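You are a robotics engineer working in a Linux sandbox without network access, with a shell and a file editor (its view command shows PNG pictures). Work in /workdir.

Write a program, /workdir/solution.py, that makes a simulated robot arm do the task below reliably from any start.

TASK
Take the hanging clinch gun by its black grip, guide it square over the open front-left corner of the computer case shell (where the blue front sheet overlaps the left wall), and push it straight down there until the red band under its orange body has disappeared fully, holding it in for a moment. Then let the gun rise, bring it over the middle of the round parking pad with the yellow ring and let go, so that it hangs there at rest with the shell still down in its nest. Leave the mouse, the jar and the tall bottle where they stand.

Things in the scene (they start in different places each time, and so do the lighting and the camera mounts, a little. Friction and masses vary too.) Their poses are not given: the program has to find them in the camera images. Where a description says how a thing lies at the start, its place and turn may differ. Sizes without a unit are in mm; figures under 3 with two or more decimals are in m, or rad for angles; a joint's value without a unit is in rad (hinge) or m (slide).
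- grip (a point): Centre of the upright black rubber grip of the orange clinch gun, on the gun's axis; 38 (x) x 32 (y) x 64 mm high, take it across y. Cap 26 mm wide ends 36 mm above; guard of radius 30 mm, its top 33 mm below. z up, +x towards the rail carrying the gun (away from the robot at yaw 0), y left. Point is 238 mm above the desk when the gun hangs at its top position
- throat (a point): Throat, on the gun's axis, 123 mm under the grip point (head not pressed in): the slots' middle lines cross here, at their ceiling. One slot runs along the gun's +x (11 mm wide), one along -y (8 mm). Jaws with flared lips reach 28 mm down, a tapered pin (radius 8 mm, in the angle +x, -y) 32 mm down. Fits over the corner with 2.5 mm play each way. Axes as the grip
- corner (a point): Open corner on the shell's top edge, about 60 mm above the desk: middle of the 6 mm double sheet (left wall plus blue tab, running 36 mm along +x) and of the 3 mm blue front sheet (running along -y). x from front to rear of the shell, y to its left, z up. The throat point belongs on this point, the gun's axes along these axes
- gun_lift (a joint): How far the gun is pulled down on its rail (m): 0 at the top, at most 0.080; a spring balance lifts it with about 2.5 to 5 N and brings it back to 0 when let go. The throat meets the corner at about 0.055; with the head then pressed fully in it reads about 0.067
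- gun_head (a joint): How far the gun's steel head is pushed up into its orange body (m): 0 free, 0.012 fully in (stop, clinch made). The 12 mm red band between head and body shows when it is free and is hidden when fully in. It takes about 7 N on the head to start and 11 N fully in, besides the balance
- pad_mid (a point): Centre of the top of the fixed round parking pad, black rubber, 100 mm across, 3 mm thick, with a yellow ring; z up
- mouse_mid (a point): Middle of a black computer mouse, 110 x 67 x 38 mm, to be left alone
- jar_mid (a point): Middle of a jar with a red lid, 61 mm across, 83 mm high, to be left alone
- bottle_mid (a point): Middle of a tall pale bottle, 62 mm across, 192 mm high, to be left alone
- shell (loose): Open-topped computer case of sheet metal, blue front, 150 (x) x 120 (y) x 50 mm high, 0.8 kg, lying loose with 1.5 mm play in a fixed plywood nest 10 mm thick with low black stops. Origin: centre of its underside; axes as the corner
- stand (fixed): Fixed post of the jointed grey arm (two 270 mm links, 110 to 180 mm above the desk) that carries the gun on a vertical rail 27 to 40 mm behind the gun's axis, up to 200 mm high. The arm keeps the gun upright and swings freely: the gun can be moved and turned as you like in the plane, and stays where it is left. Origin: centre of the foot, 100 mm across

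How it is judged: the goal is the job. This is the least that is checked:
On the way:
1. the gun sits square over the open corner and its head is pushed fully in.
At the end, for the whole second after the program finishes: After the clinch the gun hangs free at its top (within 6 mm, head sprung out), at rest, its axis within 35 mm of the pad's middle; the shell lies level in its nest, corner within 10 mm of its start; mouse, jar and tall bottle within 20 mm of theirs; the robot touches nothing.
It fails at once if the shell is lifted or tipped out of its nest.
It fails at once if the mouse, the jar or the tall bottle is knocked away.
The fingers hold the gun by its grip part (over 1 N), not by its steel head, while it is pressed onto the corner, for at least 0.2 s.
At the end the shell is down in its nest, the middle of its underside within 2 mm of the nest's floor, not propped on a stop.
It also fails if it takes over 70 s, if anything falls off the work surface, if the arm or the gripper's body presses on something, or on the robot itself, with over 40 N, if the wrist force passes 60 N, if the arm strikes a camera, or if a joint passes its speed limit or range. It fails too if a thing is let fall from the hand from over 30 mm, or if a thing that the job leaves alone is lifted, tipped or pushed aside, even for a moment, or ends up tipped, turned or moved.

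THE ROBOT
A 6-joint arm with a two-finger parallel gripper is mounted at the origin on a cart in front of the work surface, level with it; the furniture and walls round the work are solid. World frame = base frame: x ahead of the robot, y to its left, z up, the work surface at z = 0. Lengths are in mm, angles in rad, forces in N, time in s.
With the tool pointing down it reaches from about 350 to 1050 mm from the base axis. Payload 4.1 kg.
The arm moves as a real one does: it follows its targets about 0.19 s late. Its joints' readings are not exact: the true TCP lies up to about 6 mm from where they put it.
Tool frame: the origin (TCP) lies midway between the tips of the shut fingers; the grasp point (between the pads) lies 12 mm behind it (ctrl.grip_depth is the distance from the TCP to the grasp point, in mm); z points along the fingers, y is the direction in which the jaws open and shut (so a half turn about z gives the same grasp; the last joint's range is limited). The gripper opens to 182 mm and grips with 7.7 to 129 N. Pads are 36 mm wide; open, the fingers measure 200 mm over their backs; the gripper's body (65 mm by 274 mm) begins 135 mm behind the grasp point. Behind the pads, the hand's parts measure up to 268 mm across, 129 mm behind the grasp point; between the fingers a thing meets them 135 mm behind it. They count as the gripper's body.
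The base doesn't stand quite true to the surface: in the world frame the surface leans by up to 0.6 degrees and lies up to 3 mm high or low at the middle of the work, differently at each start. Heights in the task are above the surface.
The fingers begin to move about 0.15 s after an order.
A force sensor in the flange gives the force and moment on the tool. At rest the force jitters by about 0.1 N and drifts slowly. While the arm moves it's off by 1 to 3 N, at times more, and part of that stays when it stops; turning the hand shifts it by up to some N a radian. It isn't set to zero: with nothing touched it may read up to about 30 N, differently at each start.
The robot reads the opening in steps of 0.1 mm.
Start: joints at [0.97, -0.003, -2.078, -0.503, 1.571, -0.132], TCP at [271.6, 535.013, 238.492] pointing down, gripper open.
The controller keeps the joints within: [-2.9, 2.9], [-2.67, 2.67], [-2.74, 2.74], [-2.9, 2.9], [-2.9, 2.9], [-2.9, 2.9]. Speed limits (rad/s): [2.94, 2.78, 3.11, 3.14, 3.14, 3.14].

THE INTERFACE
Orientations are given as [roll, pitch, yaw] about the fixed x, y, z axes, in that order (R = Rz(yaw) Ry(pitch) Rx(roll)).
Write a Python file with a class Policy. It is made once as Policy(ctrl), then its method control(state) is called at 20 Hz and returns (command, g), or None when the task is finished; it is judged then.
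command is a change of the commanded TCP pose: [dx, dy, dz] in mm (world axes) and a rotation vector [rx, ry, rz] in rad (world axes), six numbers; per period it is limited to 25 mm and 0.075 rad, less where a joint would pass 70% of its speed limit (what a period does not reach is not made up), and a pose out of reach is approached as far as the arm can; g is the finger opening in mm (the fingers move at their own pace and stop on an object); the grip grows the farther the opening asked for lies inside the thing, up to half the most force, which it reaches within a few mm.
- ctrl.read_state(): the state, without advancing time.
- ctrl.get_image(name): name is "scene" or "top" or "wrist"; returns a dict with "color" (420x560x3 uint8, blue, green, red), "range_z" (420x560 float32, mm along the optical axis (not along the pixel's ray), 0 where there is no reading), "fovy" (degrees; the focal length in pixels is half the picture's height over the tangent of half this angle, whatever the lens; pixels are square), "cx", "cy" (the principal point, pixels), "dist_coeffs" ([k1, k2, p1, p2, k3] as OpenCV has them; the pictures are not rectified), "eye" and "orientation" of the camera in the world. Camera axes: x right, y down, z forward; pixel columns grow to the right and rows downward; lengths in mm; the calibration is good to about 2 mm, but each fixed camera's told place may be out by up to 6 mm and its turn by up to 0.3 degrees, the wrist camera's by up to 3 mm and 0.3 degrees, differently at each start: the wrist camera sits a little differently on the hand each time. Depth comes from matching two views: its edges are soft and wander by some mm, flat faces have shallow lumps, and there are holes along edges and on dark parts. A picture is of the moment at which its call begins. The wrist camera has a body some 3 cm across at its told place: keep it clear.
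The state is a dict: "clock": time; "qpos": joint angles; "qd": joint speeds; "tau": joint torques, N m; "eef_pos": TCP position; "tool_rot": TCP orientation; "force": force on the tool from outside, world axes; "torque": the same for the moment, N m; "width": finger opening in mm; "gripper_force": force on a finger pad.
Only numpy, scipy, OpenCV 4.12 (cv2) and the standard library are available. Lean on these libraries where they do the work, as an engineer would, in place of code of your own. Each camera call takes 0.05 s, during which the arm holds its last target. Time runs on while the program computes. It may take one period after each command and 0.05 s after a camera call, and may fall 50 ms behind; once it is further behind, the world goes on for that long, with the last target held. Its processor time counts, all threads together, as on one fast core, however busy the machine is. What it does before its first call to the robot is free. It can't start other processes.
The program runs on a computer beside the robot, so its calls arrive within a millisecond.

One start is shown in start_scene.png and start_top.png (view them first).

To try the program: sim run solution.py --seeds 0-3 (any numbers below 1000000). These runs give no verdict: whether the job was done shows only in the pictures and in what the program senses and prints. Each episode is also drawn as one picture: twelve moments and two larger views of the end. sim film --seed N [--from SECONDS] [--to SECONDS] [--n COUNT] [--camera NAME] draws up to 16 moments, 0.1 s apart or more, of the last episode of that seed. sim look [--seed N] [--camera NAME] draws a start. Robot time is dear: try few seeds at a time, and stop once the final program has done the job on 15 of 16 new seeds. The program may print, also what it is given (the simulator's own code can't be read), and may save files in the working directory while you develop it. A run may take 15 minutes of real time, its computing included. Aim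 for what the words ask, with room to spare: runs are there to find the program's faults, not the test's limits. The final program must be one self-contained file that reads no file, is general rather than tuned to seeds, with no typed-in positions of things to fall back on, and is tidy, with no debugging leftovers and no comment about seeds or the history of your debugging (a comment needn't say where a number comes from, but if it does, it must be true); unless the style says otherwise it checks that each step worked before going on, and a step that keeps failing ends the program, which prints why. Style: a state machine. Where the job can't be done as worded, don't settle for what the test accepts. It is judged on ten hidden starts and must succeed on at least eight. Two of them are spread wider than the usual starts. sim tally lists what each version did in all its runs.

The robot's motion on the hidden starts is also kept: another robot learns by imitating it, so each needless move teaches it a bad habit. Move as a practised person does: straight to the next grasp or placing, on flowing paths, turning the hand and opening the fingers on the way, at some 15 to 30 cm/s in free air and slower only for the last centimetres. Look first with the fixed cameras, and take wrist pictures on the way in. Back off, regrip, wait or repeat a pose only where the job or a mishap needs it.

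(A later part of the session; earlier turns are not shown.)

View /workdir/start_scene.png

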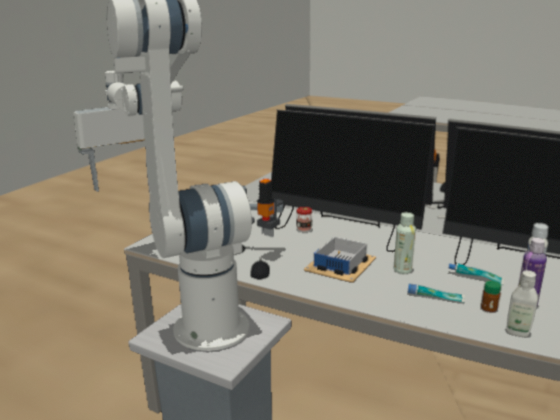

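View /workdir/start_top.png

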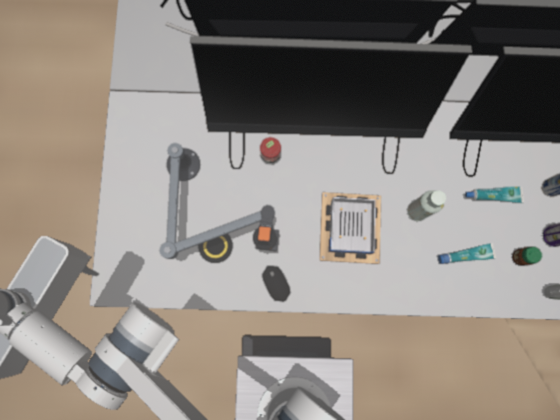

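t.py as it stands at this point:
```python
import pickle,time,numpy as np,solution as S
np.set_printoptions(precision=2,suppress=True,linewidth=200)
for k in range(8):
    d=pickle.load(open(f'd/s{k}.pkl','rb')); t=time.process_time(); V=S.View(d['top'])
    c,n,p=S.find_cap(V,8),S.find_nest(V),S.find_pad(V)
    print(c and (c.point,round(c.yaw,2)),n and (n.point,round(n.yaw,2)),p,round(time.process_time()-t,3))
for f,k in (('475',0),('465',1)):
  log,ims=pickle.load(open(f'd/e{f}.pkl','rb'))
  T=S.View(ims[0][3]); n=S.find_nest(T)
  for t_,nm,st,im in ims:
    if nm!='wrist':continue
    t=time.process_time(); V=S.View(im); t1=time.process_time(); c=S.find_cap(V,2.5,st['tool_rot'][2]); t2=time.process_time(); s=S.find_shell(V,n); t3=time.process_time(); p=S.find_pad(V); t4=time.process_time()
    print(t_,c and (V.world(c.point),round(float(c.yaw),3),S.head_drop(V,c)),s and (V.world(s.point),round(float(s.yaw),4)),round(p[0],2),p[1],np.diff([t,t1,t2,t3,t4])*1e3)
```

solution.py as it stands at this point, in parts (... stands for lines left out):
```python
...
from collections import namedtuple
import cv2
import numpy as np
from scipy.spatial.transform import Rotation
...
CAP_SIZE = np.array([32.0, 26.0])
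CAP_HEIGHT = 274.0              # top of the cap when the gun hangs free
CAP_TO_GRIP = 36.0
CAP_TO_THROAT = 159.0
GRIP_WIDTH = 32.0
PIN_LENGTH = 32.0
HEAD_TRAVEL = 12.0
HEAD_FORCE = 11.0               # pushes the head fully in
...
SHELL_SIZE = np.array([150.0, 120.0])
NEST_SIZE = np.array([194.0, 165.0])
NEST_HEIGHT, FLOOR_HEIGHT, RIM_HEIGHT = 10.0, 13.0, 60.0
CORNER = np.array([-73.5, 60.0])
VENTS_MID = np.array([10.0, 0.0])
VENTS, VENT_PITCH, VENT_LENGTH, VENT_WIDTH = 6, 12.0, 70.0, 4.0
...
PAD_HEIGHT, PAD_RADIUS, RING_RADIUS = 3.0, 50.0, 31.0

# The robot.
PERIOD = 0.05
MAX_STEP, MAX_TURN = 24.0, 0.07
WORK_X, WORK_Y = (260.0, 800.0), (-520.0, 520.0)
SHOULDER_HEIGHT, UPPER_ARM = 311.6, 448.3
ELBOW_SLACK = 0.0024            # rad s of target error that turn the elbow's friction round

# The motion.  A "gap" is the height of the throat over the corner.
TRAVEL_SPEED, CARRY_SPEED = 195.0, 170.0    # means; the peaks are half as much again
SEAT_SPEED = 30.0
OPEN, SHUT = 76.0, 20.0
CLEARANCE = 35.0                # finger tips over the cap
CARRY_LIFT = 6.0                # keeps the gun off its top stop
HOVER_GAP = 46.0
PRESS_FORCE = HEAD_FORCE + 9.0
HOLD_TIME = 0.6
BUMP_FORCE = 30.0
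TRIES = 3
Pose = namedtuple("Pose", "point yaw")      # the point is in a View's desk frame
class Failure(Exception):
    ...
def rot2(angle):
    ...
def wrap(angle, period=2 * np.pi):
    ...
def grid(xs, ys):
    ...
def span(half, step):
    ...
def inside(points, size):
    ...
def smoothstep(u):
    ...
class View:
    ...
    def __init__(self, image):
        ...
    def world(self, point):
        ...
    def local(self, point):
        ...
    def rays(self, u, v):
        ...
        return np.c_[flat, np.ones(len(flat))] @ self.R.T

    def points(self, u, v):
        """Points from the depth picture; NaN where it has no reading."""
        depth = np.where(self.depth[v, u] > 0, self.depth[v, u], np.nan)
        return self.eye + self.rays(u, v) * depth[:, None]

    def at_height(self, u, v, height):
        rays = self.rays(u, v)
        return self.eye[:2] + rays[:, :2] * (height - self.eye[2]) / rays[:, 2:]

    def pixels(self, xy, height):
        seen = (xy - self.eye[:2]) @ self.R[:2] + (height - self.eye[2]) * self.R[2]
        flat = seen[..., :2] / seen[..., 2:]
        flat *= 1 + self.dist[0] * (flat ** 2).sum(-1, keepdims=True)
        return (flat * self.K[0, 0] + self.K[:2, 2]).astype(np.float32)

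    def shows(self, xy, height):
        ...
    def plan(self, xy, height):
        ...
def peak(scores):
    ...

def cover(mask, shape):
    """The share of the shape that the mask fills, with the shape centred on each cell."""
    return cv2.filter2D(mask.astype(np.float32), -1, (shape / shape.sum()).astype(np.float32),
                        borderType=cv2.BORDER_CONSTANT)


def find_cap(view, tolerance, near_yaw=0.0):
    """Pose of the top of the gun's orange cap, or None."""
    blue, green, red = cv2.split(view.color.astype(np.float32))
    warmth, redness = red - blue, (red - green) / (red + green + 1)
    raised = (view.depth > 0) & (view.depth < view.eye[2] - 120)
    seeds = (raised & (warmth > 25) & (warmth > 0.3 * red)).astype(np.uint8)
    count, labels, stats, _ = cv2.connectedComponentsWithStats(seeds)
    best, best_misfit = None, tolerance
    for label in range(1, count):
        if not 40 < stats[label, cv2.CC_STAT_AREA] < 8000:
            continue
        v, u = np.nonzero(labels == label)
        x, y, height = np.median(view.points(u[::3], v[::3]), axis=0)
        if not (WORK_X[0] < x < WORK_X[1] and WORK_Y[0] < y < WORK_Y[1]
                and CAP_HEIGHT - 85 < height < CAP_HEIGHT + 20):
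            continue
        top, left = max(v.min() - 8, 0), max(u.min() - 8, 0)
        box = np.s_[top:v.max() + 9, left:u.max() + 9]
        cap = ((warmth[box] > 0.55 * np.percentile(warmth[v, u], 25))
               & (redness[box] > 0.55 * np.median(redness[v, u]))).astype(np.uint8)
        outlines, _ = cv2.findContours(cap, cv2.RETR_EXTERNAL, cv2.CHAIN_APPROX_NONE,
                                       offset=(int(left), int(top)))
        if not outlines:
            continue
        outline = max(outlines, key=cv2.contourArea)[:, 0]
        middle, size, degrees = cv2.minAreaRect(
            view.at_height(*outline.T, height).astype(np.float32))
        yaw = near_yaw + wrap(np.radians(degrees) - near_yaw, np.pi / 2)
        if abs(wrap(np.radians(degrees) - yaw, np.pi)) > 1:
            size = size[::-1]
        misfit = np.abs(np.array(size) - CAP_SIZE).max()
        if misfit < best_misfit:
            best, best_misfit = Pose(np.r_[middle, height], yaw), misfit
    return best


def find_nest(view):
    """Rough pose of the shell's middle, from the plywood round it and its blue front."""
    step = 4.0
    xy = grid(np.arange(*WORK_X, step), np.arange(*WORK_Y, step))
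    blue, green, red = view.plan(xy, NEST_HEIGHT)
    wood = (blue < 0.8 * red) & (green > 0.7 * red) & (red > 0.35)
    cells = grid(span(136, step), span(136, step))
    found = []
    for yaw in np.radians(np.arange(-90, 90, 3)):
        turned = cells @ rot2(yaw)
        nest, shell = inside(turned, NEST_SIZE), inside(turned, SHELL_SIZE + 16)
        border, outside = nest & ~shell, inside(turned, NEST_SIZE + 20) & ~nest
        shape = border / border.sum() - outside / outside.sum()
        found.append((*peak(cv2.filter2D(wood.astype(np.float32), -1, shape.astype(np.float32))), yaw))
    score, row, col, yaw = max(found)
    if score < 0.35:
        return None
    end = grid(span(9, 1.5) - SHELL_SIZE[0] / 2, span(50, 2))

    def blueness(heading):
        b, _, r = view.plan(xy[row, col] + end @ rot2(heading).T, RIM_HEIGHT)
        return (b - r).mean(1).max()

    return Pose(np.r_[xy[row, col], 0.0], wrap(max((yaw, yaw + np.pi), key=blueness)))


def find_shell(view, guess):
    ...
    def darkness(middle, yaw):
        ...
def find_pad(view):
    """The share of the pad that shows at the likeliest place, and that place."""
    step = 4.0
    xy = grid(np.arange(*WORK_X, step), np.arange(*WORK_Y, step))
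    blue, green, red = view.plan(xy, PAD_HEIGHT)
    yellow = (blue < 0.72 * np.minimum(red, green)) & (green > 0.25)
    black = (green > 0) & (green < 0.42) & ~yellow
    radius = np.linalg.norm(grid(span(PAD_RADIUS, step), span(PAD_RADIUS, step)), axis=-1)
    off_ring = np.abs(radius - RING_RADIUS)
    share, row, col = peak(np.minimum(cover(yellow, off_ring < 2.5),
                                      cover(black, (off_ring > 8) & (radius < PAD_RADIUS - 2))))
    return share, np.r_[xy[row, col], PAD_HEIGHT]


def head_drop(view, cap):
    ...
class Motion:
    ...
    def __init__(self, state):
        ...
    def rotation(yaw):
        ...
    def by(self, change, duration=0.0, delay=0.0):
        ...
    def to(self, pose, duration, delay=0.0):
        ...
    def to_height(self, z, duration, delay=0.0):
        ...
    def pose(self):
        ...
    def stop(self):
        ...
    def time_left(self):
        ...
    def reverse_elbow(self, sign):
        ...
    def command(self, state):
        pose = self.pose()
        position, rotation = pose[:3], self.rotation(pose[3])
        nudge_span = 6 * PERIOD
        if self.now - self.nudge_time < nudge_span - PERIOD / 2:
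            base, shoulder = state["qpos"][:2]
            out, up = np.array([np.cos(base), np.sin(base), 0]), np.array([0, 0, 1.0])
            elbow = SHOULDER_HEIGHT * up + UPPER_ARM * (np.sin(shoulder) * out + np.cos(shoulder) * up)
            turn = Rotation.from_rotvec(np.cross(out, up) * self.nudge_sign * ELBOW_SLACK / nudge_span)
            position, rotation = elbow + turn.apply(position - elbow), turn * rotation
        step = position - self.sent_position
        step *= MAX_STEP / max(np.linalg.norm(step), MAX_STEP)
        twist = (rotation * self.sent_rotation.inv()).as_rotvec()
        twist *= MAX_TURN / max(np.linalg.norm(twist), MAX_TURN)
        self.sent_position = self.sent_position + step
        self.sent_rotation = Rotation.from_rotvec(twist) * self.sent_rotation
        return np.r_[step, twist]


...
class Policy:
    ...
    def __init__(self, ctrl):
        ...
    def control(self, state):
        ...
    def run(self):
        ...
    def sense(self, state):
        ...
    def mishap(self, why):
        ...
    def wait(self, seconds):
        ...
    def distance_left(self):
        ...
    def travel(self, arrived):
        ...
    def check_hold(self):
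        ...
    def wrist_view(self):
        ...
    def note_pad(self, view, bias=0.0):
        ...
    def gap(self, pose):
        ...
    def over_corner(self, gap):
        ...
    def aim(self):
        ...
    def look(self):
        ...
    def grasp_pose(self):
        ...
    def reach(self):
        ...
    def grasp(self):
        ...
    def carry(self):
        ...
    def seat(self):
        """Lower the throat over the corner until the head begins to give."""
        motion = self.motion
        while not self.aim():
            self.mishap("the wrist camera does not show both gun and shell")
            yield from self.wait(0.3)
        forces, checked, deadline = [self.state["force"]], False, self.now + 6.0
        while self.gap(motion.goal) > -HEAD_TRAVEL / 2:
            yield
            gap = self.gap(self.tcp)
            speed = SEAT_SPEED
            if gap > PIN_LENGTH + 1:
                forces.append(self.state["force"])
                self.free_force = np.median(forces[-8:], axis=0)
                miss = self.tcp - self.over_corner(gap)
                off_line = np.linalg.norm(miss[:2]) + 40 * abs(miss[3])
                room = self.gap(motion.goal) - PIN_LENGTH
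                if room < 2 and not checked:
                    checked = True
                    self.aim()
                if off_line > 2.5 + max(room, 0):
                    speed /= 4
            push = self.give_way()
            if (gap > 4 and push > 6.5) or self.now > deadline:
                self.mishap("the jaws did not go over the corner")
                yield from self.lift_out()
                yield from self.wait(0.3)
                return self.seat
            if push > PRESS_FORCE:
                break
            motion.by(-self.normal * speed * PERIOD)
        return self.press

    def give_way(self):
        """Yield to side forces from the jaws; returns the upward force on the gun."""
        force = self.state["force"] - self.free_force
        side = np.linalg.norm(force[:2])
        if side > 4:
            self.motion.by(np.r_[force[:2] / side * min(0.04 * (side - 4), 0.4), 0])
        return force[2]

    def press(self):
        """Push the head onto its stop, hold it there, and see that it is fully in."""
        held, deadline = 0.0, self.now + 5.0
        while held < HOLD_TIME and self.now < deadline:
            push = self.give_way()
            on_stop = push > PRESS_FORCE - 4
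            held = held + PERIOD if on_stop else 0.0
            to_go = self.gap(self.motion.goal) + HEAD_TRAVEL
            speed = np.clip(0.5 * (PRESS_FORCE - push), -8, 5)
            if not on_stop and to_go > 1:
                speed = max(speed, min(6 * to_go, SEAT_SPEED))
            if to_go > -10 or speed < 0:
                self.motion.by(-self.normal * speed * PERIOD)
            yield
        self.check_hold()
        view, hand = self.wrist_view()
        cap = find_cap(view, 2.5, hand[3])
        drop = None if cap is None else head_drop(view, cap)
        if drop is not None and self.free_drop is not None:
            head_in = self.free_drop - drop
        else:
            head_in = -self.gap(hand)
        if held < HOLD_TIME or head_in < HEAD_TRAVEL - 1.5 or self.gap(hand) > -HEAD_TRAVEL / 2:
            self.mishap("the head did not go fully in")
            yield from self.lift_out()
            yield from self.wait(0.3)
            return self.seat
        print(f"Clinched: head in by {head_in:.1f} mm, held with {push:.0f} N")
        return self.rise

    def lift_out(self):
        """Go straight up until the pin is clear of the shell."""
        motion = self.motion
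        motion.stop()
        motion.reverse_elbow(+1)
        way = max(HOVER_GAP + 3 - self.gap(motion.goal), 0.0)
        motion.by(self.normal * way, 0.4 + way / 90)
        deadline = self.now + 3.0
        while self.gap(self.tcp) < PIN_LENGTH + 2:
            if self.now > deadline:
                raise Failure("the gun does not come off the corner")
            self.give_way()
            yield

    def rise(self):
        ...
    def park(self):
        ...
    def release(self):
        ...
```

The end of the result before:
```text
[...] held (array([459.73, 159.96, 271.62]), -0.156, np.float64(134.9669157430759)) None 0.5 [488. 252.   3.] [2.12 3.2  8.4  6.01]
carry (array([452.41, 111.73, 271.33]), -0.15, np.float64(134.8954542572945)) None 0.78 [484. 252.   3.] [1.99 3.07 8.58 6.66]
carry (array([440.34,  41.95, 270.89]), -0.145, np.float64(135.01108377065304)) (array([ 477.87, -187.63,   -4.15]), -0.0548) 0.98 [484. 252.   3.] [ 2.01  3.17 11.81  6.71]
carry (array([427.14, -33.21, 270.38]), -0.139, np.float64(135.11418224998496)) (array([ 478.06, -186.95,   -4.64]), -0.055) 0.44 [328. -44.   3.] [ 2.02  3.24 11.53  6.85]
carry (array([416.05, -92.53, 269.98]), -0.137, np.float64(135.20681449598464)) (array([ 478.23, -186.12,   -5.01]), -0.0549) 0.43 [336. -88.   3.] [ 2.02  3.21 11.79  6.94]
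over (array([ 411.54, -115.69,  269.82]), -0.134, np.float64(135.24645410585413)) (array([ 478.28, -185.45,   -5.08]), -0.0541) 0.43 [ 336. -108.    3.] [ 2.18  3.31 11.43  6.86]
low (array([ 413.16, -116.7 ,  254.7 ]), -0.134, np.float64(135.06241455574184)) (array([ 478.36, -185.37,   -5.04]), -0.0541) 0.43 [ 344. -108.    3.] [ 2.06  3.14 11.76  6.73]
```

```bash
cd /workdir; python3 - <<'E'
s=open('solution.py').read()
s=s.replace("yellow = (blue < 0.72 * np.minimum(red, green)) & (green > 0.25)","yellow = (blue < 0.72 * green) & (green > 0.72 * red) & (green > 0.25)")
s=s.replace("""    share, row, col = peak(np.minimum(cover(yellow, off_ring < 2.5),
                                      cover(black, (off_ring > 8) & (radius < PAD_RADIUS - 2))))
""","""    ring, rubber = off_ring < 2.5, (off_ring > 8) & (radius < PAD_RADIUS - 2)
    share, row, col = peak(np.minimum(cover(yellow, ring), cover(black, rubber))
                           - 2 * cover(yellow, rubber))
""")
open('solution.py','w').write(s)
E
python3 t.py | grep -o '^([^(]*(.*\| [01]\.[0-9]* \[[^]]*\]' | sed 's/^(.*) (\(0\.[0-9]*\), array/\1/' | cut -c1-60 | paste -sd' ' | fold -w 200
cat > tail.py <<'E'

import pickle
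_P=Policy
class _C:
    def __init__(s,c,ims): s.c=c; s.ims=ims; s.grip_depth=c.grip_depth
    def read_state(s): return s.c.read_state()
    def get_image(s,n):
        st=s.c.read_state(); im=s.c.get_image(n); s.ims.append((n,st,im)); return im
class Policy(_P):
    def __init__(s,c):
        s.ims=[]; s.log=[]; super().__init__(_C(c,s.ims))
    def aim(s):
        r=super().aim(); print(f'  aim {s.now:.2f}',r,s.seated.round(2),s.hand_offset.round(1) if r else '',s.free_drop); return r
    def control(s,st):
        r=super().control(st)
        s.log.append((s.phase and s.phase.__name__,st,s.motion.pose(),getattr(s,'seated',None),getattr(s,'normal',None),getattr(s,'free_force',None),r))
        if r is None:
            n=f'd/r{int(s.ims[0][2]["eye"][0]*10)}.pkl'; print('  log',n,'pad',s.pad,s.pad_share,'bias',getattr(s,'top_bias',None)); pickle.dump((s.log,s.ims),open(n,'wb'))
        return r
E
cat > show.py <<'E'
import pickle,sys,numpy as np
np.set_printoptions(precision=1,suppress=True,linewidth=200,floatmode='fixed')
log,ims=pickle.load(open(sys.argv[1],'rb')); ph=sys.argv[2].split(',') if len(sys.argv)>2 else None
for i,(p,st,ref,seat,n,ff,r) in enumerate(log):
    fine=p in('seat','press','rise')
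    if ph and p not in ph: continue
    if fine:
        g=st['eef_pos'][2]-seat[2]; e=st['eef_pos']-seat[:3]-n*g; c=ref[:3]-seat[:3]-n*(ref[2]-seat[2])
        print(p,f"{st['clock']:.2f} gap {g:.1f} cmd {ref[2]-seat[2]:.1f} e",e[:2],'ce',c[:2],'F',st['force']-(ff if ff is not None else 0),f"tau3 {st['tau'][2]:.0f}")
    elif i%3==0: print(p,f"{st['clock']:.2f}",st['eef_pos'],f"{st['tool_rot'][2]:.2f} w {st['width']:.1f} F",st['force']-log[0][1]['force'])
E
cat solution.py tail.py > dev.py; sim run dev.py --seeds 1-2
```

```text
0.8612244725227356([400., 240.,   3.])) 0.268 0.5836734175682068([488., 248.,   3.])) 0.143 0.9346938133239746([412., 220.,   3.])) 0.139 0.8285714387893677([424., 216.,   3.])) 0.135 0.39217689633369
446([468., 224.,   3.])) 0.129 0.497959166765213([444., 260.,   3.])) 0.133 0.5224489569664001([500., 276.,   3.])) 0.133 0.8938775062561035([384., 300.,   3.])) 0.135  0.57 [392. 236.   3.]  0.86 [39
6. 236.   3.]  0.83 [392. 236.   3.]  1.0 [392. 236.   3.]  0.98 [392. 236.   3.]  0.99 [392. 236.   3.]  1.0 [392. 236.   3.]  0.83 [392. 236.   3.]  0.05 [584. -56.   3.]  0.43 [392. 236.   3.]  0.9
9 [392. 236.   3.]  1.0 [392. 236.   3.]  0.75 [392. 236.   3.]  0.53 [392. 236.   3.]  0.4 [392. 236.   3.]  0.81 [484. 248.   3.]  0.78 [488. 248.   3.]  0.72 [488. 248.   3.]  0.65 [488. 248.   3.]
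  0.6 [488. 252.   3.]  0.58 [488. 252.   3.]  0.57 [484. 252.   3.]  0.57 [484. 252.   3.]  0.5 [488. 252.   3.]  0.78 [484. 252.   3.]  0.98 [484. 252.   3.]  0.23 [488. 248.   3.]  0.05 [ 420. -152
.    3.]  0.05 [ 424. -172.    3.]  0.05 [ 424. -172.    3.]
seed 1: ran (13.56 s, 0.11 s of it while the program computed)
  peaks (forces smoothed over 0.04 s; joint_speed as a share of its limit): {'wrist_N': 24.33, 'joint_speed': 0.19}
  printed:
      aim 4.21 True [ 4.7913e+02 -4.6360e+01  1.7328e+02  5.0000e-02] [ 0.3 -2.8] 134.7682492063587
      aim 4.61 True [ 4.7876e+02 -4.5800e+01  1.7310e+02  8.0000e-02] [ 0.2 -2.5] 134.81671846605622
      aim 5.16 True [ 4.7870e+02 -4.5820e+01  1.7301e+02  5.0000e-02] [ 0.3 -2.5] 134.91472888321863
    Clinched: head in by 12.1 mm, held with 21 N
    Parked: 1 mm from the pad's middle, cap at 273 mm
      log d/r3309.pkl pad [385.23870169 235.99638823   3.38401511] 0.8897958993911743 bias [ 1.42773183 -8.10370256  2.59311865]
seed 2: ran (14.36 s, 0.11 s of it while the program computed)
  peaks (forces smoothed over 0.04 s; joint_speed as a share of its limit): {'wrist_N': 25.24, 'joint_speed': 0.23}
  printed:
      aim 4.66 True [ 4.0970e+02 -1.2353e+02  1.6866e+02 -6.0000e-02] [0.8 0. ] 135.09063514193736
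      aim 5.11 True [ 4.0946e+02 -1.2269e+02  1.6833e+02 -6.0000e-02] [0.5 0. ] 135.04776614131202
      aim 5.66 True [ 4.0981e+02 -1.2229e+02  1.6826e+02 -6.0000e-02] [0.6 0. ] 135.18424201896477
    Clinched: head in by 12.1 mm, held with 21 N
    Parked: 1 mm from the pad's middle, cap at 274 mm
      log d/r3026.pkl pad [484.3316764  254.65277242   1.22312044] 0.5836734175682068 bias [ -6.71941076  -4.80713864 -10.45792673]
seed 1 drawn, picture: /workdir/pics/film_13_1.png
seed 2 drawn, picture: /workdir/pics/film_13_2.png
2 run
```

```bash
cd /workdir; python3 show.py d/r3026.pkl
```

View /workdir/pics/film_13_2.png

```text
reach 0.00 [271.3 534.6 237.8] 1.10 w 182.1 F [0.0 0.0 0.0]
reach 0.31 [271.3 534.6 237.8] 1.10 w 182.1 F [ 0.1  0.2 -0.8]
reach 0.46 [271.9 532.2 241.9] 1.09 w 155.1 F [-0.6  0.8 -1.7]
reach 0.61 [280.0 520.4 253.9] 1.04 w 118.0 F [-0.7  0.9 -0.6]
reach 0.76 [291.7 498.6 267.5] 0.97 w 82.3 F [-0.3 -0.3 -0.8]
reach 0.91 [306.1 471.6 283.3] 0.87 w 76.2 F [ 0.8 -0.9 -0.2]
reach 1.06 [323.0 439.9 299.0] 0.76 w 76.0 F [-1.4 -0.9  0.6]
reach 1.21 [341.7 404.4 311.7] 0.64 w 76.0 F [-2.6 -1.4  0.5]
reach 1.36 [361.7 366.7 319.1] 0.51 w 76.0 F [-2.0 -1.5 -1.6]
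reach 1.51 [381.6 328.0 320.8] 0.37 w 76.0 F [-1.0 -1.2 -1.2]
reach 1.66 [401.1 290.2 321.0] 0.24 w 76.0 F [-2.5 -1.7 -0.6]
reach 1.81 [419.5 254.6 321.0] 0.11 w 76.0 F [-1.2 -1.0 -1.3]
reach 1.96 [436.0 222.8 320.9] 0.00 w 76.0 F [-3.0 -1.6  0.3]
reach 2.11 [448.7 195.8 320.9] -0.09 w 76.0 F [-1.8 -2.4 -1.2]
reach 2.26 [457.0 175.6 319.9] -0.16 w 76.0 F [-2.9 -2.0  0.9]
reach 2.46 [465.7 162.7 306.5] -0.21 w 76.0 F [-3.1 -2.4  0.5]
reach 2.61 [465.8 160.0 283.9] -0.21 w 76.0 F [-2.7 -1.0  0.3]
reach 2.76 [462.7 157.5 257.9] -0.22 w 76.0 F [-2.5 -0.2 -1.3]
reach 2.91 [459.6 155.7 236.1] -0.22 w 76.0 F [-3.6 -1.0 -1.4]
grasp 3.06 [459.0 155.3 226.4] -0.21 w 76.0 F [-3.3 -1.9 -0.2]
grasp 3.21 [460.3 155.5 225.7] -0.21 w 60.6 F [-2.7 -2.0  0.2]
carry 3.36 [460.5 155.5 225.5] -0.21 w 31.6 F [-1.7 -4.0  2.3]
carry 3.51 [460.5 155.4 225.3] -0.21 w 31.6 F [-2.3 -0.2  3.9]
carry 3.66 [459.3 149.6 221.5] -0.20 w 31.6 F [-2.8 -0.1  3.0]
carry 3.81 [456.0 133.9 217.6] -0.19 w 31.6 F [-3.2  1.2  3.2]
carry 3.96 [453.7 109.9 217.6] -0.18 w 31.6 F [-2.2  0.3  2.4]
carry 4.11 [450.1  79.1 218.0] -0.16 w 31.6 F [-2.8 -0.3  3.1]
carry 4.26 [444.4  43.9 217.7] -0.14 w 31.6 F [-0.8 -0.5  3.1]
carry 4.41 [438.4   6.7 217.4] -0.12 w 31.6 F [-3.6 -0.7  2.7]
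carry 4.56 [432.4 -29.8 217.1] -0.10 w 31.6 F [-1.5 -0.3  2.4]
carry 4.76 [425.2 -71.3 216.5] -0.08 w 31.6 F [-1.4  0.5  3.2]
carry 4.91 [419.6 -97.7 216.2] -0.07 w 31.6 F [-2.2 -1.7  2.4]
seat 5.06 gap 47.3 cmd 46.3 e [4.7 7.0] ce [ 0.2 -0.7] F [-2.9 -4.6 -7.8] tau3 10
seat 5.16 gap 46.9 cmd 44.8 e [2.5 1.6] ce [ 0.2 -0.5] F [-0.7  0.7  0.2] tau3 9
seat 5.21 gap 46.9 cmd 43.3 e [1.8 0.6] ce [ 0.1 -0.3] F [0.0 0.0 0.0] tau3 9
seat 5.26 gap 47.1 cmd 41.8 e [1.6 0.0] ce [ 0.0 -0.1] F [0.2 0.7 0.1] tau3 5
seat 5.31 gap 46.8 cmd 40.3 e [ 1.3 -0.1] ce [ 0.0 -0.0] F [0.2 0.3 0.4] tau3 4
seat 5.36 gap 45.9 cmd 38.8 e [0.6 0.3] ce [ 0.0 -0.0] F [-0.0  0.0  0.8] tau3 5
seat 5.41 gap 44.5 cmd 37.3 e [-0.5  0.8] ce [ 0.0 -0.0] F [-0.4  0.5  0.9] tau3 7
seat 5.46 gap 43.3 cmd 35.8 e [-1.0  1.1] ce [ 0.0 -0.0] F [-0.5  0.6 -0.2] tau3 9
seat 5.51 gap 42.7 cmd 34.3 e [-0.7  0.9] ce [ 0.0 -0.0] F [-0.5  0.2  0.8] tau3 8
seat 5.56 gap 41.6 cmd 32.8 e [-0.4  0.8] ce [ 0.0 -0.0] F [-0.3  0.4  0.9] tau3 8
seat 5.61 gap 40.2 cmd 31.4 e [-0.5  0.3] ce [-0.3 -0.4] F [0.1 0.0 0.3] tau3 8
seat 5.71 gap 36.7 cmd 29.9 e [-0.5  0.2] ce [-0.2 -0.3] F [ 1.0 -0.5  0.1] tau3 9
seat 5.76 gap 35.2 cmd 28.4 e [-0.5  0.2] ce [-0.1 -0.1] F [ 0.4 -0.3  0.0] tau3 8
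seat 5.81 gap 33.9 cmd 26.9 e [-0.4  0.2] ce [-0.0 -0.0] F [ 0.2  0.0 -0.2] tau3 8
seat 5.86 gap 32.8 cmd 25.4 e [-0.2  0.1] ce [ 0.0 -0.0] F [-0.0 -0.9  0.3] tau3 7
seat 5.91 gap 31.5 cmd 23.9 e [-0.1  0.0] ce [ 0.0 -0.0] F [ 0.3 -0.4  0.5] tau3 7
seat 5.96 gap 30.1 cmd 22.4 e [ 0.0 -0.0] ce [ 0.0 -0.0] F [-0.2  0.2  0.1] tau3 7
seat 6.01 gap 28.6 cmd 20.9 e [ 0.1 -0.1] ce [ 0.0 -0.0] F [ 0.0 -0.1  0.2] tau3 7
seat 6.06 gap 27.1 cmd 19.4 e [ 0.1 -0.1] ce [ 0.0 -0.0] F [ 0.0 -0.3  0.8] tau3 7
seat 6.11 gap 25.5 cmd 17.9 e [ 0.1 -0.1] ce [ 0.0 -0.0] F [0.4 0.2 0.2] tau3 7
seat 6.16 gap 24.0 cmd 16.4 e [ 0.1 -0.1] ce [ 0.0 -0.0] F [0.4 0.4 0.4] tau3 7
seat 6.21 gap 22.5 cmd 14.9 e [ 0.1 -0.1] ce [ 0.0 -0.0] F [0.3 0.1 0.3] tau3 7
seat 6.26 gap 21.0 cmd 13.4 e [ 0.1 -0.1] ce [ 0.0 -0.0] F [ 0.8 -0.7  0.5] tau3 7
seat 6.31 gap 19.5 cmd 11.9 e [ 0.1 -0.1] ce [ 0.0 -0.0] F [0.5 0.1 0.1] tau3 7
seat 6.36 gap 18.0 cmd 10.4 e [ 0.1 -0.1] ce [ 0.0 -0.0] F [0.1 0.1 0.1] tau3 7
seat 6.41 gap 16.6 cmd 8.9 e [ 0.2 -0.1] ce [ 0.0 -0.0] F [ 0.3 -0.2  0.2] tau3 6
seat 6.46 gap 15.1 cmd 7.4 e [ 0.1 -0.1] ce [ 0.0 -0.0] F [-0.1 -0.2  0.7] tau3 6
seat 6.51 gap 13.6 cmd 5.9 e [ 0.2 -0.2] ce [ 0.0 -0.0] F [-0.1 -0.3  0.8] tau3 6
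seat 6.56 gap 12.1 cmd 4.4 e [ 0.2 -0.1] ce [ 0.0 -0.0] F [ 0.6 -0.4  0.4] tau3 6
seat 6.61 gap 10.6 cmd 2.9 e [ 0.2 -0.2] ce [ 0.0 -0.0] F [ 0.0 -0.4  0.1] tau3 6
seat 6.66 gap 9.1 cmd 1.4 e [ 0.2 -0.2] ce [ 0.0 -0.0] F [-0.2 -0.5  0.6] tau3 6
seat 6.71 gap 7.6 cmd -0.1 e [ 0.2 -0.2] ce [-0.0  0.0] F [ 0.9 -0.2  0.2] tau3 6
seat 6.76 gap 6.1 cmd -1.6 e [ 0.2 -0.2] ce [-0.0  0.0] F [ 1.0 -0.1  0.6] tau3 6
seat 6.81 gap 4.6 cmd -3.1 e [ 0.2 -0.2] ce [-0.0  0.0] F [ 1.2 -0.2  1.3] tau3 6
seat 6.86 gap 3.1 cmd -4.6 e [ 0.2 -0.2] ce [-0.0  0.0] F [0.6 0.1 1.3] tau3 6
press 6.91 gap 1.6 cmd -7.6 e [ 0.2 -0.2] ce [-0.0  0.0] F [0.0 0.2 1.3] tau3 6
press 6.96 gap 0.2 cmd -8.9 e [ 0.3 -0.3] ce [-0.0  0.0] F [-1.0  1.2  8.5] tau3 4
press 7.01 gap -0.9 cmd -9.8 e [ 0.8 -0.5] ce [-0.0  0.0] F [-0.7  0.4  9.1] tau3 1
press 7.06 gap -2.3 cmd -10.5 e [ 1.2 -0.7] ce [-0.0  0.0] F [-1.0  0.5  9.5] tau3 1
press 7.11 gap -4.0 cmd -10.9 e [ 1.2 -0.7] ce [-0.0  0.0] F [-0.6  0.5 10.1] tau3 2
press 7.16 gap -5.5 cmd -11.3 e [ 1.2 -0.7] ce [-0.0  0.0] F [ 0.0  0.4 10.4] tau3 2
press 7.21 gap -6.8 cmd -11.5 e [ 1.2 -0.7] ce [-0.0  0.0] F [-0.1  0.6 10.8] tau3 2
press 7.26 gap -7.7 cmd -11.7 e [ 1.2 -0.7] ce [-0.0  0.0] F [-0.4  0.5 10.9] tau3 2
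press 7.31 gap -8.4 cmd -11.9 e [ 1.2 -0.7] ce [-0.0  0.0] F [-0.4  1.0 11.4] tau3 2
press 7.36 gap -8.9 cmd -12.2 e [ 1.2 -0.7] ce [-0.0  0.0] F [-0.9  1.5 11.3] tau3 2
press 7.41 gap -9.3 cmd -12.4 e [ 1.2 -0.7] ce [-0.0  0.0] F [-1.1  1.6 11.5] tau3 2
press 7.46 gap -9.6 cmd -12.6 e [ 1.2 -0.7] ce [-0.0  0.0] F [-1.0  1.8 11.5] tau3 1
press 7.51 gap -9.9 cmd -12.8 e [ 1.2 -0.7] ce [-0.0  0.0] F [-1.1  1.7 11.3] tau3 1
press 7.56 gap -10.1 cmd -13.0 e [ 1.2 -0.7] ce [-0.0  0.0] F [-1.5  1.7 11.8] tau3 1
press 7.61 gap -10.4 cmd -13.2 e [ 1.2 -0.7] ce [-0.0  0.0] F [-1.1  1.9 12.2] tau3 1
press 7.66 gap -10.6 cmd -13.4 e [ 1.2 -0.7] ce [-0.0  0.0] F [-1.2  1.9 11.9] tau3 1
press 7.71 gap -10.8 cmd -13.6 e [ 1.2 -0.7] ce [-0.0  0.0] F [-1.7  1.9 11.6] tau3 1
press 7.76 gap -11.0 cmd -13.8 e [ 1.2 -0.7] ce [-0.0  0.0] F [-1.8  1.7 11.7] tau3 1
press 7.81 gap -11.2 cmd -14.0 e [ 1.2 -0.7] ce [-0.0  0.0] F [-1.7  1.9 11.8] tau3 1
press 7.86 gap -11.3 cmd -14.1 e [ 1.3 -0.8] ce [-0.0  0.0] F [-2.5  1.9 15.3] tau3 1
press 7.91 gap -11.3 cmd -14.2 e [ 1.5 -0.9] ce [-0.0  0.0] F [-2.7  1.4 15.5] tau3 -0
press 7.96 gap -11.3 cmd -14.3 e [ 1.7 -1.0] ce [-0.0  0.0] F [-2.9  1.3 17.2] tau3 -1
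press 8.01 gap -11.4 cmd -14.4 e [ 1.8 -1.0] ce [-0.0  0.0] F [-3.1  1.5 18.5] tau3 -1
press 8.06 gap -11.4 cmd -14.4 e [ 1.9 -1.1] ce [-0.0  0.0] F [-3.4  1.5 19.5] tau3 -1
press 8.11 gap -11.4 cmd -14.4 e [ 2.0 -1.2] ce [-0.0  0.0] F [-3.3  1.7 20.3] tau3 -2
press 8.16 gap -11.4 cmd -14.3 e [ 2.1 -1.2] ce [-0.0  0.0] F [-3.5  1.9 20.6] tau3 -2
press 8.21 gap -11.4 cmd -14.3 e [ 2.2 -1.2] ce [-0.0  0.0] F [-3.7  1.7 20.8] tau3 -2
press 8.26 gap -11.4 cmd -14.3 e [ 2.2 -1.2] ce [-0.0  0.0] F [-3.7  1.8 20.9] tau3 -2
press 8.31 gap -11.4 cmd -14.3 e [ 2.2 -1.3] ce [-0.0  0.0] F [-3.7  1.9 20.9] tau3 -2
press 8.36 gap -11.4 cmd -14.3 e [ 2.2 -1.2] ce [-0.0  0.0] F [-3.9  1.8 21.0] tau3 -2
press 8.41 gap -11.4 cmd -14.2 e [ 2.2 -1.3] ce [-0.0  0.0] F [-3.6  1.7 21.4] tau3 -2
press 8.46 gap -11.4 cmd -14.2 e [ 2.2 -1.3] ce [-0.0  0.0] F [-3.8  1.9 21.0] tau3 -2
press 8.51 gap -11.4 cmd -14.2 e [ 2.2 -1.3] ce [-0.0  0.0] F [-3.9  1.6 20.8] tau3 -2
rise 8.56 gap -11.4 cmd -13.8 e [ 2.2 -1.3] ce [-0.0  0.0] F [-3.7  1.7 21.1] tau3 -2
rise 8.66 gap -11.4 cmd -12.7 e [ 2.2 -1.3] ce [-0.0  0.0] F [-3.7  1.7 21.1] tau3 -0
rise 8.71 gap -11.4 cmd -11.0 e [ 2.2 -1.3] ce [-0.1  0.0] F [-3.7  1.7 20.9] tau3 9
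rise 8.76 gap -11.4 cmd -8.7 e [ 2.2 -1.3] ce [-0.1  0.0] F [-3.8  1.9 21.0] tau3 18
rise 8.81 gap -11.4 cmd -5.9 e [ 2.2 -1.2] ce [-0.1  0.0] F [-3.5  1.4 21.2] tau3 27
rise 8.86 gap -11.4 cmd -2.7 e [ 2.2 -1.2] ce [-0.1  0.0] F [-2.5  1.2 19.2] tau3 37
rise 8.91 gap -11.2 cmd 0.9 e [ 1.7 -1.0] ce [-0.1  0.0] F [ 1.7 -1.9 10.6] tau3 40
rise 8.96 gap -10.3 cmd 4.8 e [ 1.1 -0.7] ce [-0.1  0.0] F [ 1.5 -1.5  9.5] tau3 40
rise 9.01 gap -8.5 cmd 8.8 e [ 0.8 -0.6] ce [-0.1  0.0] F [ 1.8 -2.0  9.9] tau3 36
rise 9.06 gap -6.5 cmd 13.0 e [ 0.1 -0.2] ce [-0.1  0.0] F [ 2.2 -2.2  9.2] tau3 38
rise 9.11 gap -4.4 cmd 17.3 e [-0.8  0.3] ce [-0.1  0.0] F [ 1.4 -1.7  7.6] tau3 41
rise 9.16 gap -1.8 cmd 21.6 e [-1.6  0.7] ce [-0.1  0.0] F [ 2.1 -2.5  5.3] tau3 43
rise 9.21 gap 1.4 cmd 25.8 e [-2.0  0.9] ce [-0.0  0.0] F [ 4.9 -2.1 -1.3] tau3 42
rise 9.26 gap 4.4 cmd 29.9 e [-2.8  1.4] ce [-0.0  0.0] F [ 2.4 -0.5 -2.7] tau3 47
rise 9.31 gap 7.9 cmd 33.8 e [-3.3  1.6] ce [-0.0  0.0] F [ 3.8 -0.3 -2.9] tau3 48
rise 9.36 gap 12.1 cmd 37.4 e [-3.1  1.6] ce [-0.0  0.0] F [ 2.6  0.1 -1.1] tau3 48
rise 9.41 gap 16.5 cmd 40.6 e [-3.1  1.5] ce [-0.0  0.0] F [ 1.1  0.1 -2.2] tau3 50
rise 9.46 gap 21.4 cmd 43.4 e [-2.8  1.4] ce [-0.0  0.0] F [ 0.6  0.2 -1.9] tau3 49
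rise 9.51 gap 26.6 cmd 45.7 e [-2.1  1.0] ce [-0.0  0.0] F [-0.3 -1.1 -2.7] tau3 47
rise 9.56 gap 31.7 cmd 47.5 e [-1.3  0.6] ce [-0.0  0.0] F [ 0.8 -0.6 -1.7] tau3 46
park 9.71 [ 410.0 -122.5  211.5] -0.06 w 31.6 F [-1.6 -2.0  2.5]
park 9.86 [ 410.5 -121.4  216.5] -0.06 w 31.6 F [-2.6 -3.8  2.3]
park 10.01 [ 412.2 -111.8  217.4] -0.06 w 31.6 F [-3.7 -3.6  3.4]
park 10.16 [416.0 -94.4 218.0] -0.05 w 31.6 F [-3.0 -3.3  2.9]
park 10.31 [420.5 -70.9 218.2] -0.05 w 31.6 F [-1.9 -4.0  2.4]
park 10.46 [426.1 -42.5 220.2] -0.05 w 31.6 F [-2.9 -3.3  3.3]
park 10.61 [431.2  -9.7 220.3] -0.04 w 31.6 F [-2.1 -3.4  2.4]
park 10.76 [437.7  25.6 220.3] -0.04 w 31.6 F [-2.2 -1.8  2.1]
park 10.91 [445.1  62.2 220.9] -0.03 w 31.6 F [-2.6 -3.1  3.4]
park 11.06 [452.3  99.1 221.3] -0.02 w 31.6 F [-2.8 -2.5  3.3]
park 11.21 [459.3 134.9 221.8] -0.02 w 31.6 F [-2.0 -2.6  3.6]
park 11.36 [465.8 168.3 222.2] -0.01 w 31.6 F [-2.9 -2.8  1.8]
park 11.51 [471.5 198.0 222.5] -0.01 w 31.6 F [-2.1 -1.4  2.5]
park 11.66 [476.8 222.8 222.9] -0.00 w 31.6 F [-2.1 -1.1  2.6]
park 11.81 [481.5 241.1 222.4] -0.00 w 31.6 F [-1.6 -1.7  3.7]
park 11.96 [483.8 251.3 221.7] 0.00 w 31.6 F [-2.0 -0.9  3.4]
release 12.11 [484.6 254.2 221.7] 0.00 w 31.6 F [-2.1 -1.8  2.2]
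release 12.26 [484.7 254.5 221.6] -0.00 w 47.1 F [-2.1 -2.1 -0.0]
release 12.41 [485.0 254.7 221.8] -0.00 w 73.6 F [-2.8 -1.7 -0.5]
release 12.56 [485.5 255.0 227.9] -0.00 w 75.9 F [-2.2 -1.8 -1.8]
release 12.71 [486.2 255.3 248.1] -0.00 w 76.0 F [-2.0 -2.0  0.5]
release 12.86 [487.3 255.8 270.7] -0.00 w 76.0 F [-2.1 -0.3  0.6]
None 13.01 [487.2 255.8 283.7] -0.00 w 76.0 F [-2.0 -1.2  0.3]
```

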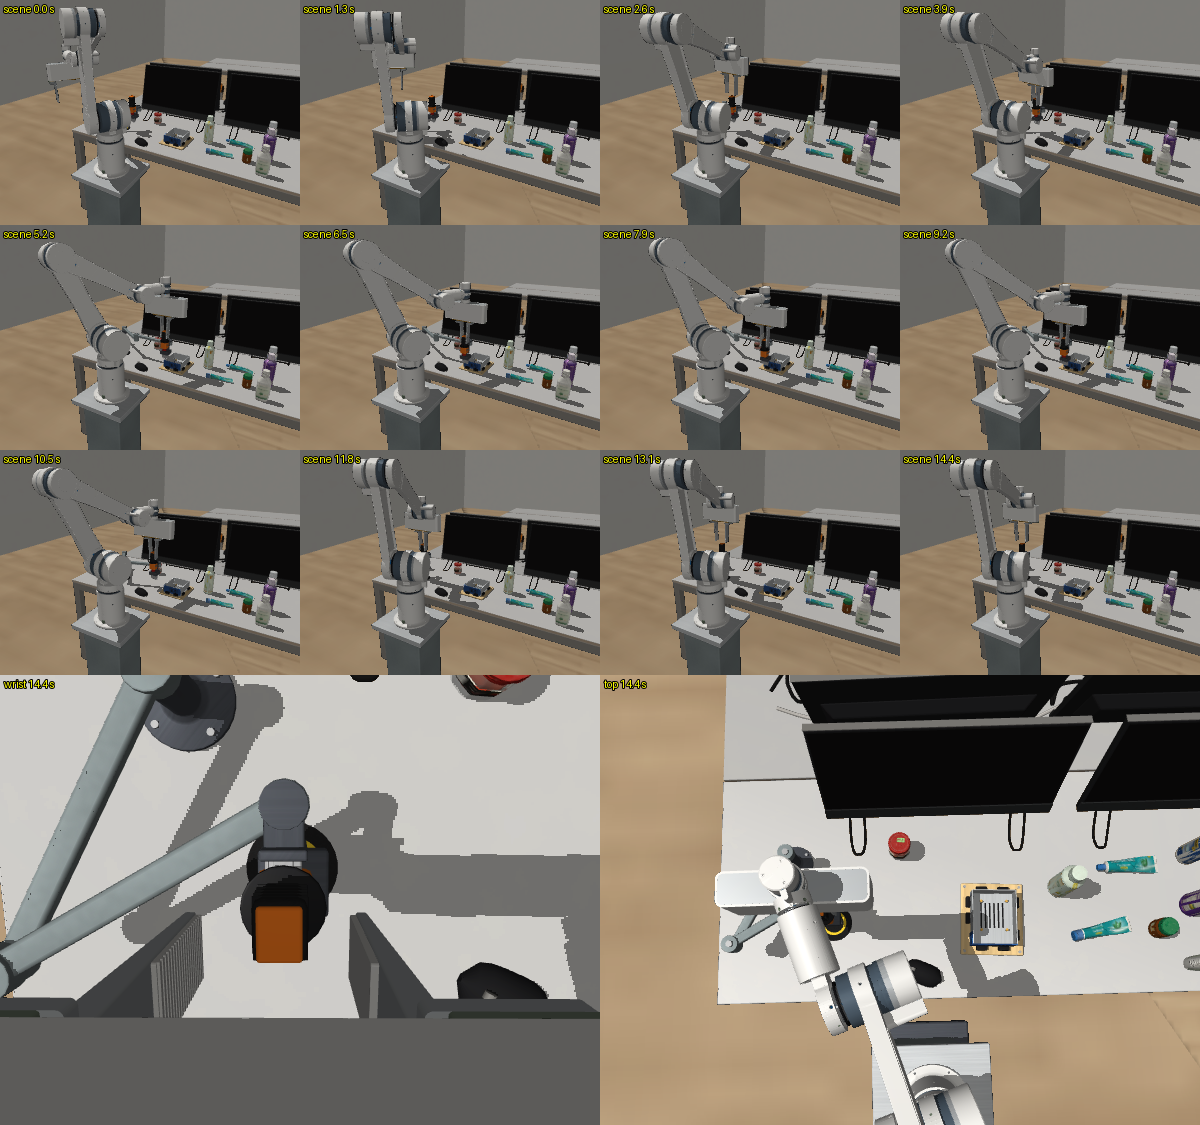

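```bash
cd /workdir; python3 - <<'E'
s=open('solution.py').read()
a=s.index("def find_cap("); b=s.index("def find_nest(")
s=s[:a]+'''def orange(blue, green, red):
    """Two measures that tell the gun's cap from black rubber and from plywood."""
    return red - blue, (red - green) / (red + green + 1e-3)


def fit_cap(view, middle, height, near_yaw):
    """Pose and size of the orange rectangle at a rough place, or None."""
    xy = middle + grid(span(27, 0.3), span(27, 0.3))
    core = np.linalg.norm(xy - middle, axis=-1) < 10
    warmth, redness = orange(*view.plan(xy, height))
    cap = ((warmth > 0.55 * np.percentile(warmth[core], 25))
           & (redness > 0.55 * np.median(redness[core])))
    outlines, _ = cv2.findContours(cap.astype(np.uint8), cv2.RETR_EXTERNAL, cv2.CHAIN_APPROX_NONE)
    if not outlines:
        return None
    cols, rows = max(outlines, key=cv2.contourArea)[:, 0].T
    outline = xy[rows, cols]
    middle, _, degrees = cv2.minAreaRect(outline.astype(np.float32))
    yaw = near_yaw + wrap(np.radians(degrees) - near_yaw, np.pi / 2)

    # A straight line through each side, without the rounded corners.
    outline = (outline - middle) @ rot2(yaw)
    sides, slopes = np.zeros((2, 2)), []
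    for axis in (0, 1):
        along, across = outline[:, 1 - axis], outline[:, axis]
        for end, sign in enumerate((-1, 1)):
            side = (np.abs(along) < CAP_SIZE[1 - axis] / 2 - 4) & (sign * across > 0)
            if side.sum() < 20:
                return None
            slope, sides[axis, end] = np.polyfit(along[side], across[side], 1)
            slopes.append(slope if axis else -slope)
    middle = middle + rot2(yaw) @ sides.mean(1)
    return Pose(np.r_[middle, height], yaw + np.median(slopes)), np.diff(sides)[:, 0]


def find_cap(view, tolerance, near_yaw=0.0):
    """Pose of the top of the gun's orange cap, or None."""
    blue, _, red = cv2.split((view.color / view.desk_color).astype(np.float32))
    raised = (view.depth > 0) & (view.depth < view.eye[2] - 120)
    warm = raised & (red > 0.25) & (blue < 0.7 * red)
    count, labels, stats, _ = cv2.connectedComponentsWithStats(warm.astype(np.uint8))
    best, best_misfit = None, tolerance
    for label in range(1, count):
        if not 40 < stats[label, cv2.CC_STAT_AREA] < 8000:
            continue
        v, u = np.nonzero(labels == label)
        x, y, height = np.median(view.points(u[::3], v[::3]), axis=0)
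        if not (WORK_X[0] < x < WORK_X[1] and WORK_Y[0] < y < WORK_Y[1]
                and CAP_HEIGHT - 85 < height < CAP_HEIGHT + 20):
            continue
        fit = fit_cap(view, np.array([x, y]), height, near_yaw)
        if fit is not None and np.abs(fit[1] - CAP_SIZE).max() < best_misfit:
            best, best_misfit = fit[0], np.abs(fit[1] - CAP_SIZE).max()
    return best


'''+s[b:]
s=s.replace('''def orange(blue, green, red):
    """Two measures that tell the gun's cap from black rubber and from plywood."""
    return red - blue, (red - green) / (red + green + 1e-3)


''','').replace('''    warmth, redness = orange(*view.plan(xy, height))
''','''    blue, green, red = view.plan(xy, height)
    warmth = red - blue                                 # tells it from black rubber
    redness = (red - green) / (red + green + 1e-3)      # tells it from plywood
''')
a=s.index("    def at_height("); b=s.index("    def pixels(")
s=s[:a]+s[b:]
s=s.replace("to_go = self.gap(self.motion.goal) + HEAD_TRAVEL\n","to_go = self.gap(self.motion.goal) + HEAD_TRAVEL + ARM_GIVE\n")
s=s.replace("ELBOW_SLACK = 0.0024 ","ARM_GIVE = 2.0                  # how far the arm stays behind its target while pressing\nELBOW_SLACK = 0.0044 ").replace("nudge_span = 6 * PERIOD","nudge_span = 9 * PERIOD")
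s=s.replace("0.4 + way / 90","0.4 + way / 80").replace("while self.gap(self.tcp) < PIN_LENGTH + 2:","while self.gap(self.tcp) < PIN_LENGTH - 4:")
open('solution.py','w').write(s)
E
cat > t2.py <<'E'
import pickle,sys,time,numpy as np,solution as S
np.set_printoptions(precision=2,suppress=True,linewidth=200)
fc=S.fit_cap; last=[None]
def f(*a):
    r=fc(*a); last[0]=r and r[1]; return r
S.fit_cap=f
if len(sys.argv)==1:
  for k in range(8):
    V=S.View(pickle.load(open(f'd/s{k}.pkl','rb'))['top']); c=S.find_cap(V,8); print(c and (c.point,round(float(c.yaw),2)),last)
for fn in sys.argv[1:]:
  log,ims=pickle.load(open(fn,'rb')); T=S.View(ims[0][2]); n=S.find_nest(T); c=S.find_cap(T,8); print(fn,'top',c.point,round(c.yaw,2),last[0],n.point,round(n.yaw,2))
  for nm,st,im in ims[1:]:
    if nm!='wrist':continue
    t=time.process_time(); V=S.View(im); c=S.find_cap(V,2.5,st['tool_rot'][2]); s=S.find_shell(V,n)
    o=f"{st['clock']:.2f} "
    if c: o+=f"cap {c.point} size {last[0]} yaw-hand {c.yaw-st['tool_rot'][2]:.3f} inhand {V.world(c.point)-st['eef_pos']} "
    if s: o+=f"shell {V.world(s.point)[:2]} {s.yaw:.3f} "
    if c and s: o+=f"throat off {(c.point[:2]-s.point[:2])@S.rot2(s.yaw)-S.CORNER} {c.yaw-s.yaw:.3f}"
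    print(o,f'{time.process_time()-t:.3f}')
E
python3 t2.py; python3 t2.py d/r3309.pkl d/r3026.pkl
cat > tail2.py <<'E'
_Q=Policy
class Policy(_Q):
    def press(s):
        m=s.motion; m.to(s.over_corner(10),.6); yield from s.wait(1.2); home=m.goal.copy()
        for d in ([1,0],[-1,0],[0,1],[0,-1]):
            d=rot2(home[3])@d; f0=s.state['force']
            for i in range(60):
                m.by(np.r_[d*.2,0]); yield
                if -(s.state['force']-f0)[:2]@d>4.5: break
            yield from s.wait(.3)
            V,h=s.wrist_view(); c=find_cap(V,2.5,h[3]); sh=find_shell(V,Pose(V.local(s.shell.point),s.shell.yaw))
            print('probe',d.round(1),i,(s.state['force']-f0).round(1),((c.point[:2]-sh.point[:2])@rot2(sh.yaw)-CORNER).round(2),round(c.yaw-sh.yaw,3),V.world(sh.point).round(1))
            m.to(home,.5); yield from s.wait(1.2)
        return (yield from super().press())
E
cat solution.py tail.py tail2.py > dev2.py; sim run dev2.py --seeds 4
```

```text
(array([489.49, 170.75, 268.43]), 0.13) [array([32.34, 26.99])]
(array([463.99, 150.69, 267.4 ]), -0.21) [array([32.78, 26.93])]
(array([450.93, 102.54, 268.51]), -0.17) [array([33.31, 27.24])]
(array([500.94, 143.69, 272.53]), 0.05) [array([32.83, 26.97])]
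(array([396.45, 232.57, 272.06]), -0.33) [array([33.38, 27.18])]
(array([485.99,  75.92, 271.02]), 0.17) [array([32.2 , 26.21])]
(array([476.79, 129.29, 271.97]), -0.07) [array([33.37, 27.48])]
(array([434.53, 193.27, 271.39]), -0.27) [array([33.11, 27.13])]
d/r3309.pkl top [488.48 171.1  268.43] 0.13 [32.34 26.99] [568. -96.   0.] 0.05
2.31 cap [484.03 167.4  273.39] size [31.7  25.32] yaw-hand -0.021 inhand [  6.54 -15.77 -31.13]  0.016
4.16 cap [485.67  40.47 263.78] size [31.77 25.32] yaw-hand -0.010 inhand [ 0.2   2.7  45.96] shell [552.26 -99.79] 0.054 throat off [ 6.5  83.39] 0.018 0.020
4.56 cap [484.28 -33.8  263.2 ] size [31.47 25.31] yaw-hand -0.011 inhand [ 0.46  2.65 46.01] shell [552.02 -99.32] 0.054 throat off [1.58 9.26] -0.011 0.019
5.11 cap [486.   -43.06 263.09] size [31.55 25.24] yaw-hand -0.015 inhand [ 0.35  2.56 46.09] shell [551.97 -99.33] 0.054 throat off [ 2.88 -0.03] 0.007 0.020
8.26 cap [484.54 -43.49 207.02] size [31.47 25.25] yaw-hand -0.012 inhand [ 0.22  2.63 46.07] shell [552.21 -99.21] 0.054 throat off [ 2.19 -0.56] -0.012 0.018
12.21 cap [390.   236.16 273.48] size [31.72 25.37] yaw-hand -0.010 inhand [ -1.76   0.76 -12.09]  0.016
d/r3026.pkl top [464.3  150.65 265.59] -0.21 [32.86 26.96] [ 488. -192.    0.] -0.05
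2.31 cap [460.99 154.69 274.07] size [31.48 25.39] yaw-hand -0.030 inhand [ -0.1  -15.83 -47.21]  0.016
4.61 cap [430.96 -42.34 267.1 ] size [31.78 25.3 ] yaw-hand 0.006 inhand [-0.48 -0.15 46.29] shell [ 478.09 -186.75] -0.054 throat off [16.05 83.42] -0.035 0.019
5.06 cap [ 415.01 -117.28  266.32] size [31.48 25.34] yaw-hand 0.003 inhand [-0.39 -0.3  46.31] shell [ 478.26 -185.68] -0.054 throat off [4.22 7.14] -0.005 0.019
5.61 cap [ 410.19 -123.53  259.24] size [31.47 25.29] yaw-hand 0.001 inhand [-0.37 -0.25 46.3 ] shell [ 478.36 -185.29] -0.054 throat off [-0.5   0.27] 0.000 0.019
8.56 cap [ 412.51 -124.7   207.6 ] size [31.42 25.29] yaw-hand 0.001 inhand [-0.53 -0.18 46.42] shell [ 478.49 -185.06] -0.054 throat off [ 2.   -1.31] -0.002 0.019
13.01 cap [484.93 253.99 274.03] size [31.27 25.44] yaw-hand 0.005 inhand [ -3.11  -1.62 -11.7 ]  0.017
seed 4: ran (6.41 s, 0.11 s of it while the program computed)
  peaks (forces smoothed over 0.04 s; joint_speed as a share of its limit): {'wrist_N': 6.07, 'joint_speed': 0.3}
  printed:
      aim 3.96 False [4.3955e+02 1.3980e+01 1.7243e+02 2.1000e-01]  None
      aim 4.41 False [4.3955e+02 1.3980e+01 1.7243e+02 2.1000e-01]  None
    4.4 s: the wrist camera does not show both gun and shell; trying again
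      aim 4.76 False [4.3955e+02 1.3980e+01 1.7243e+02 2.1000e-01]  None
    4.8 s: the wrist camera does not show both gun and shell; trying again
      aim 5.11 False [4.3955e+02 1.3980e+01 1.7243e+02 2.1000e-01]  None
    Stopped in SEAT: the wrist camera does not show both gun and shell (3 tries)
      log d/r3296.pkl pad [493.82386969 270.21640953   4.18556078] 0.6666666865348816 bias [ 5.60153938 -4.02605468 -0.07737794]
seed 4 drawn, picture: /workdir/pics/film_14_4.png
1 run
```

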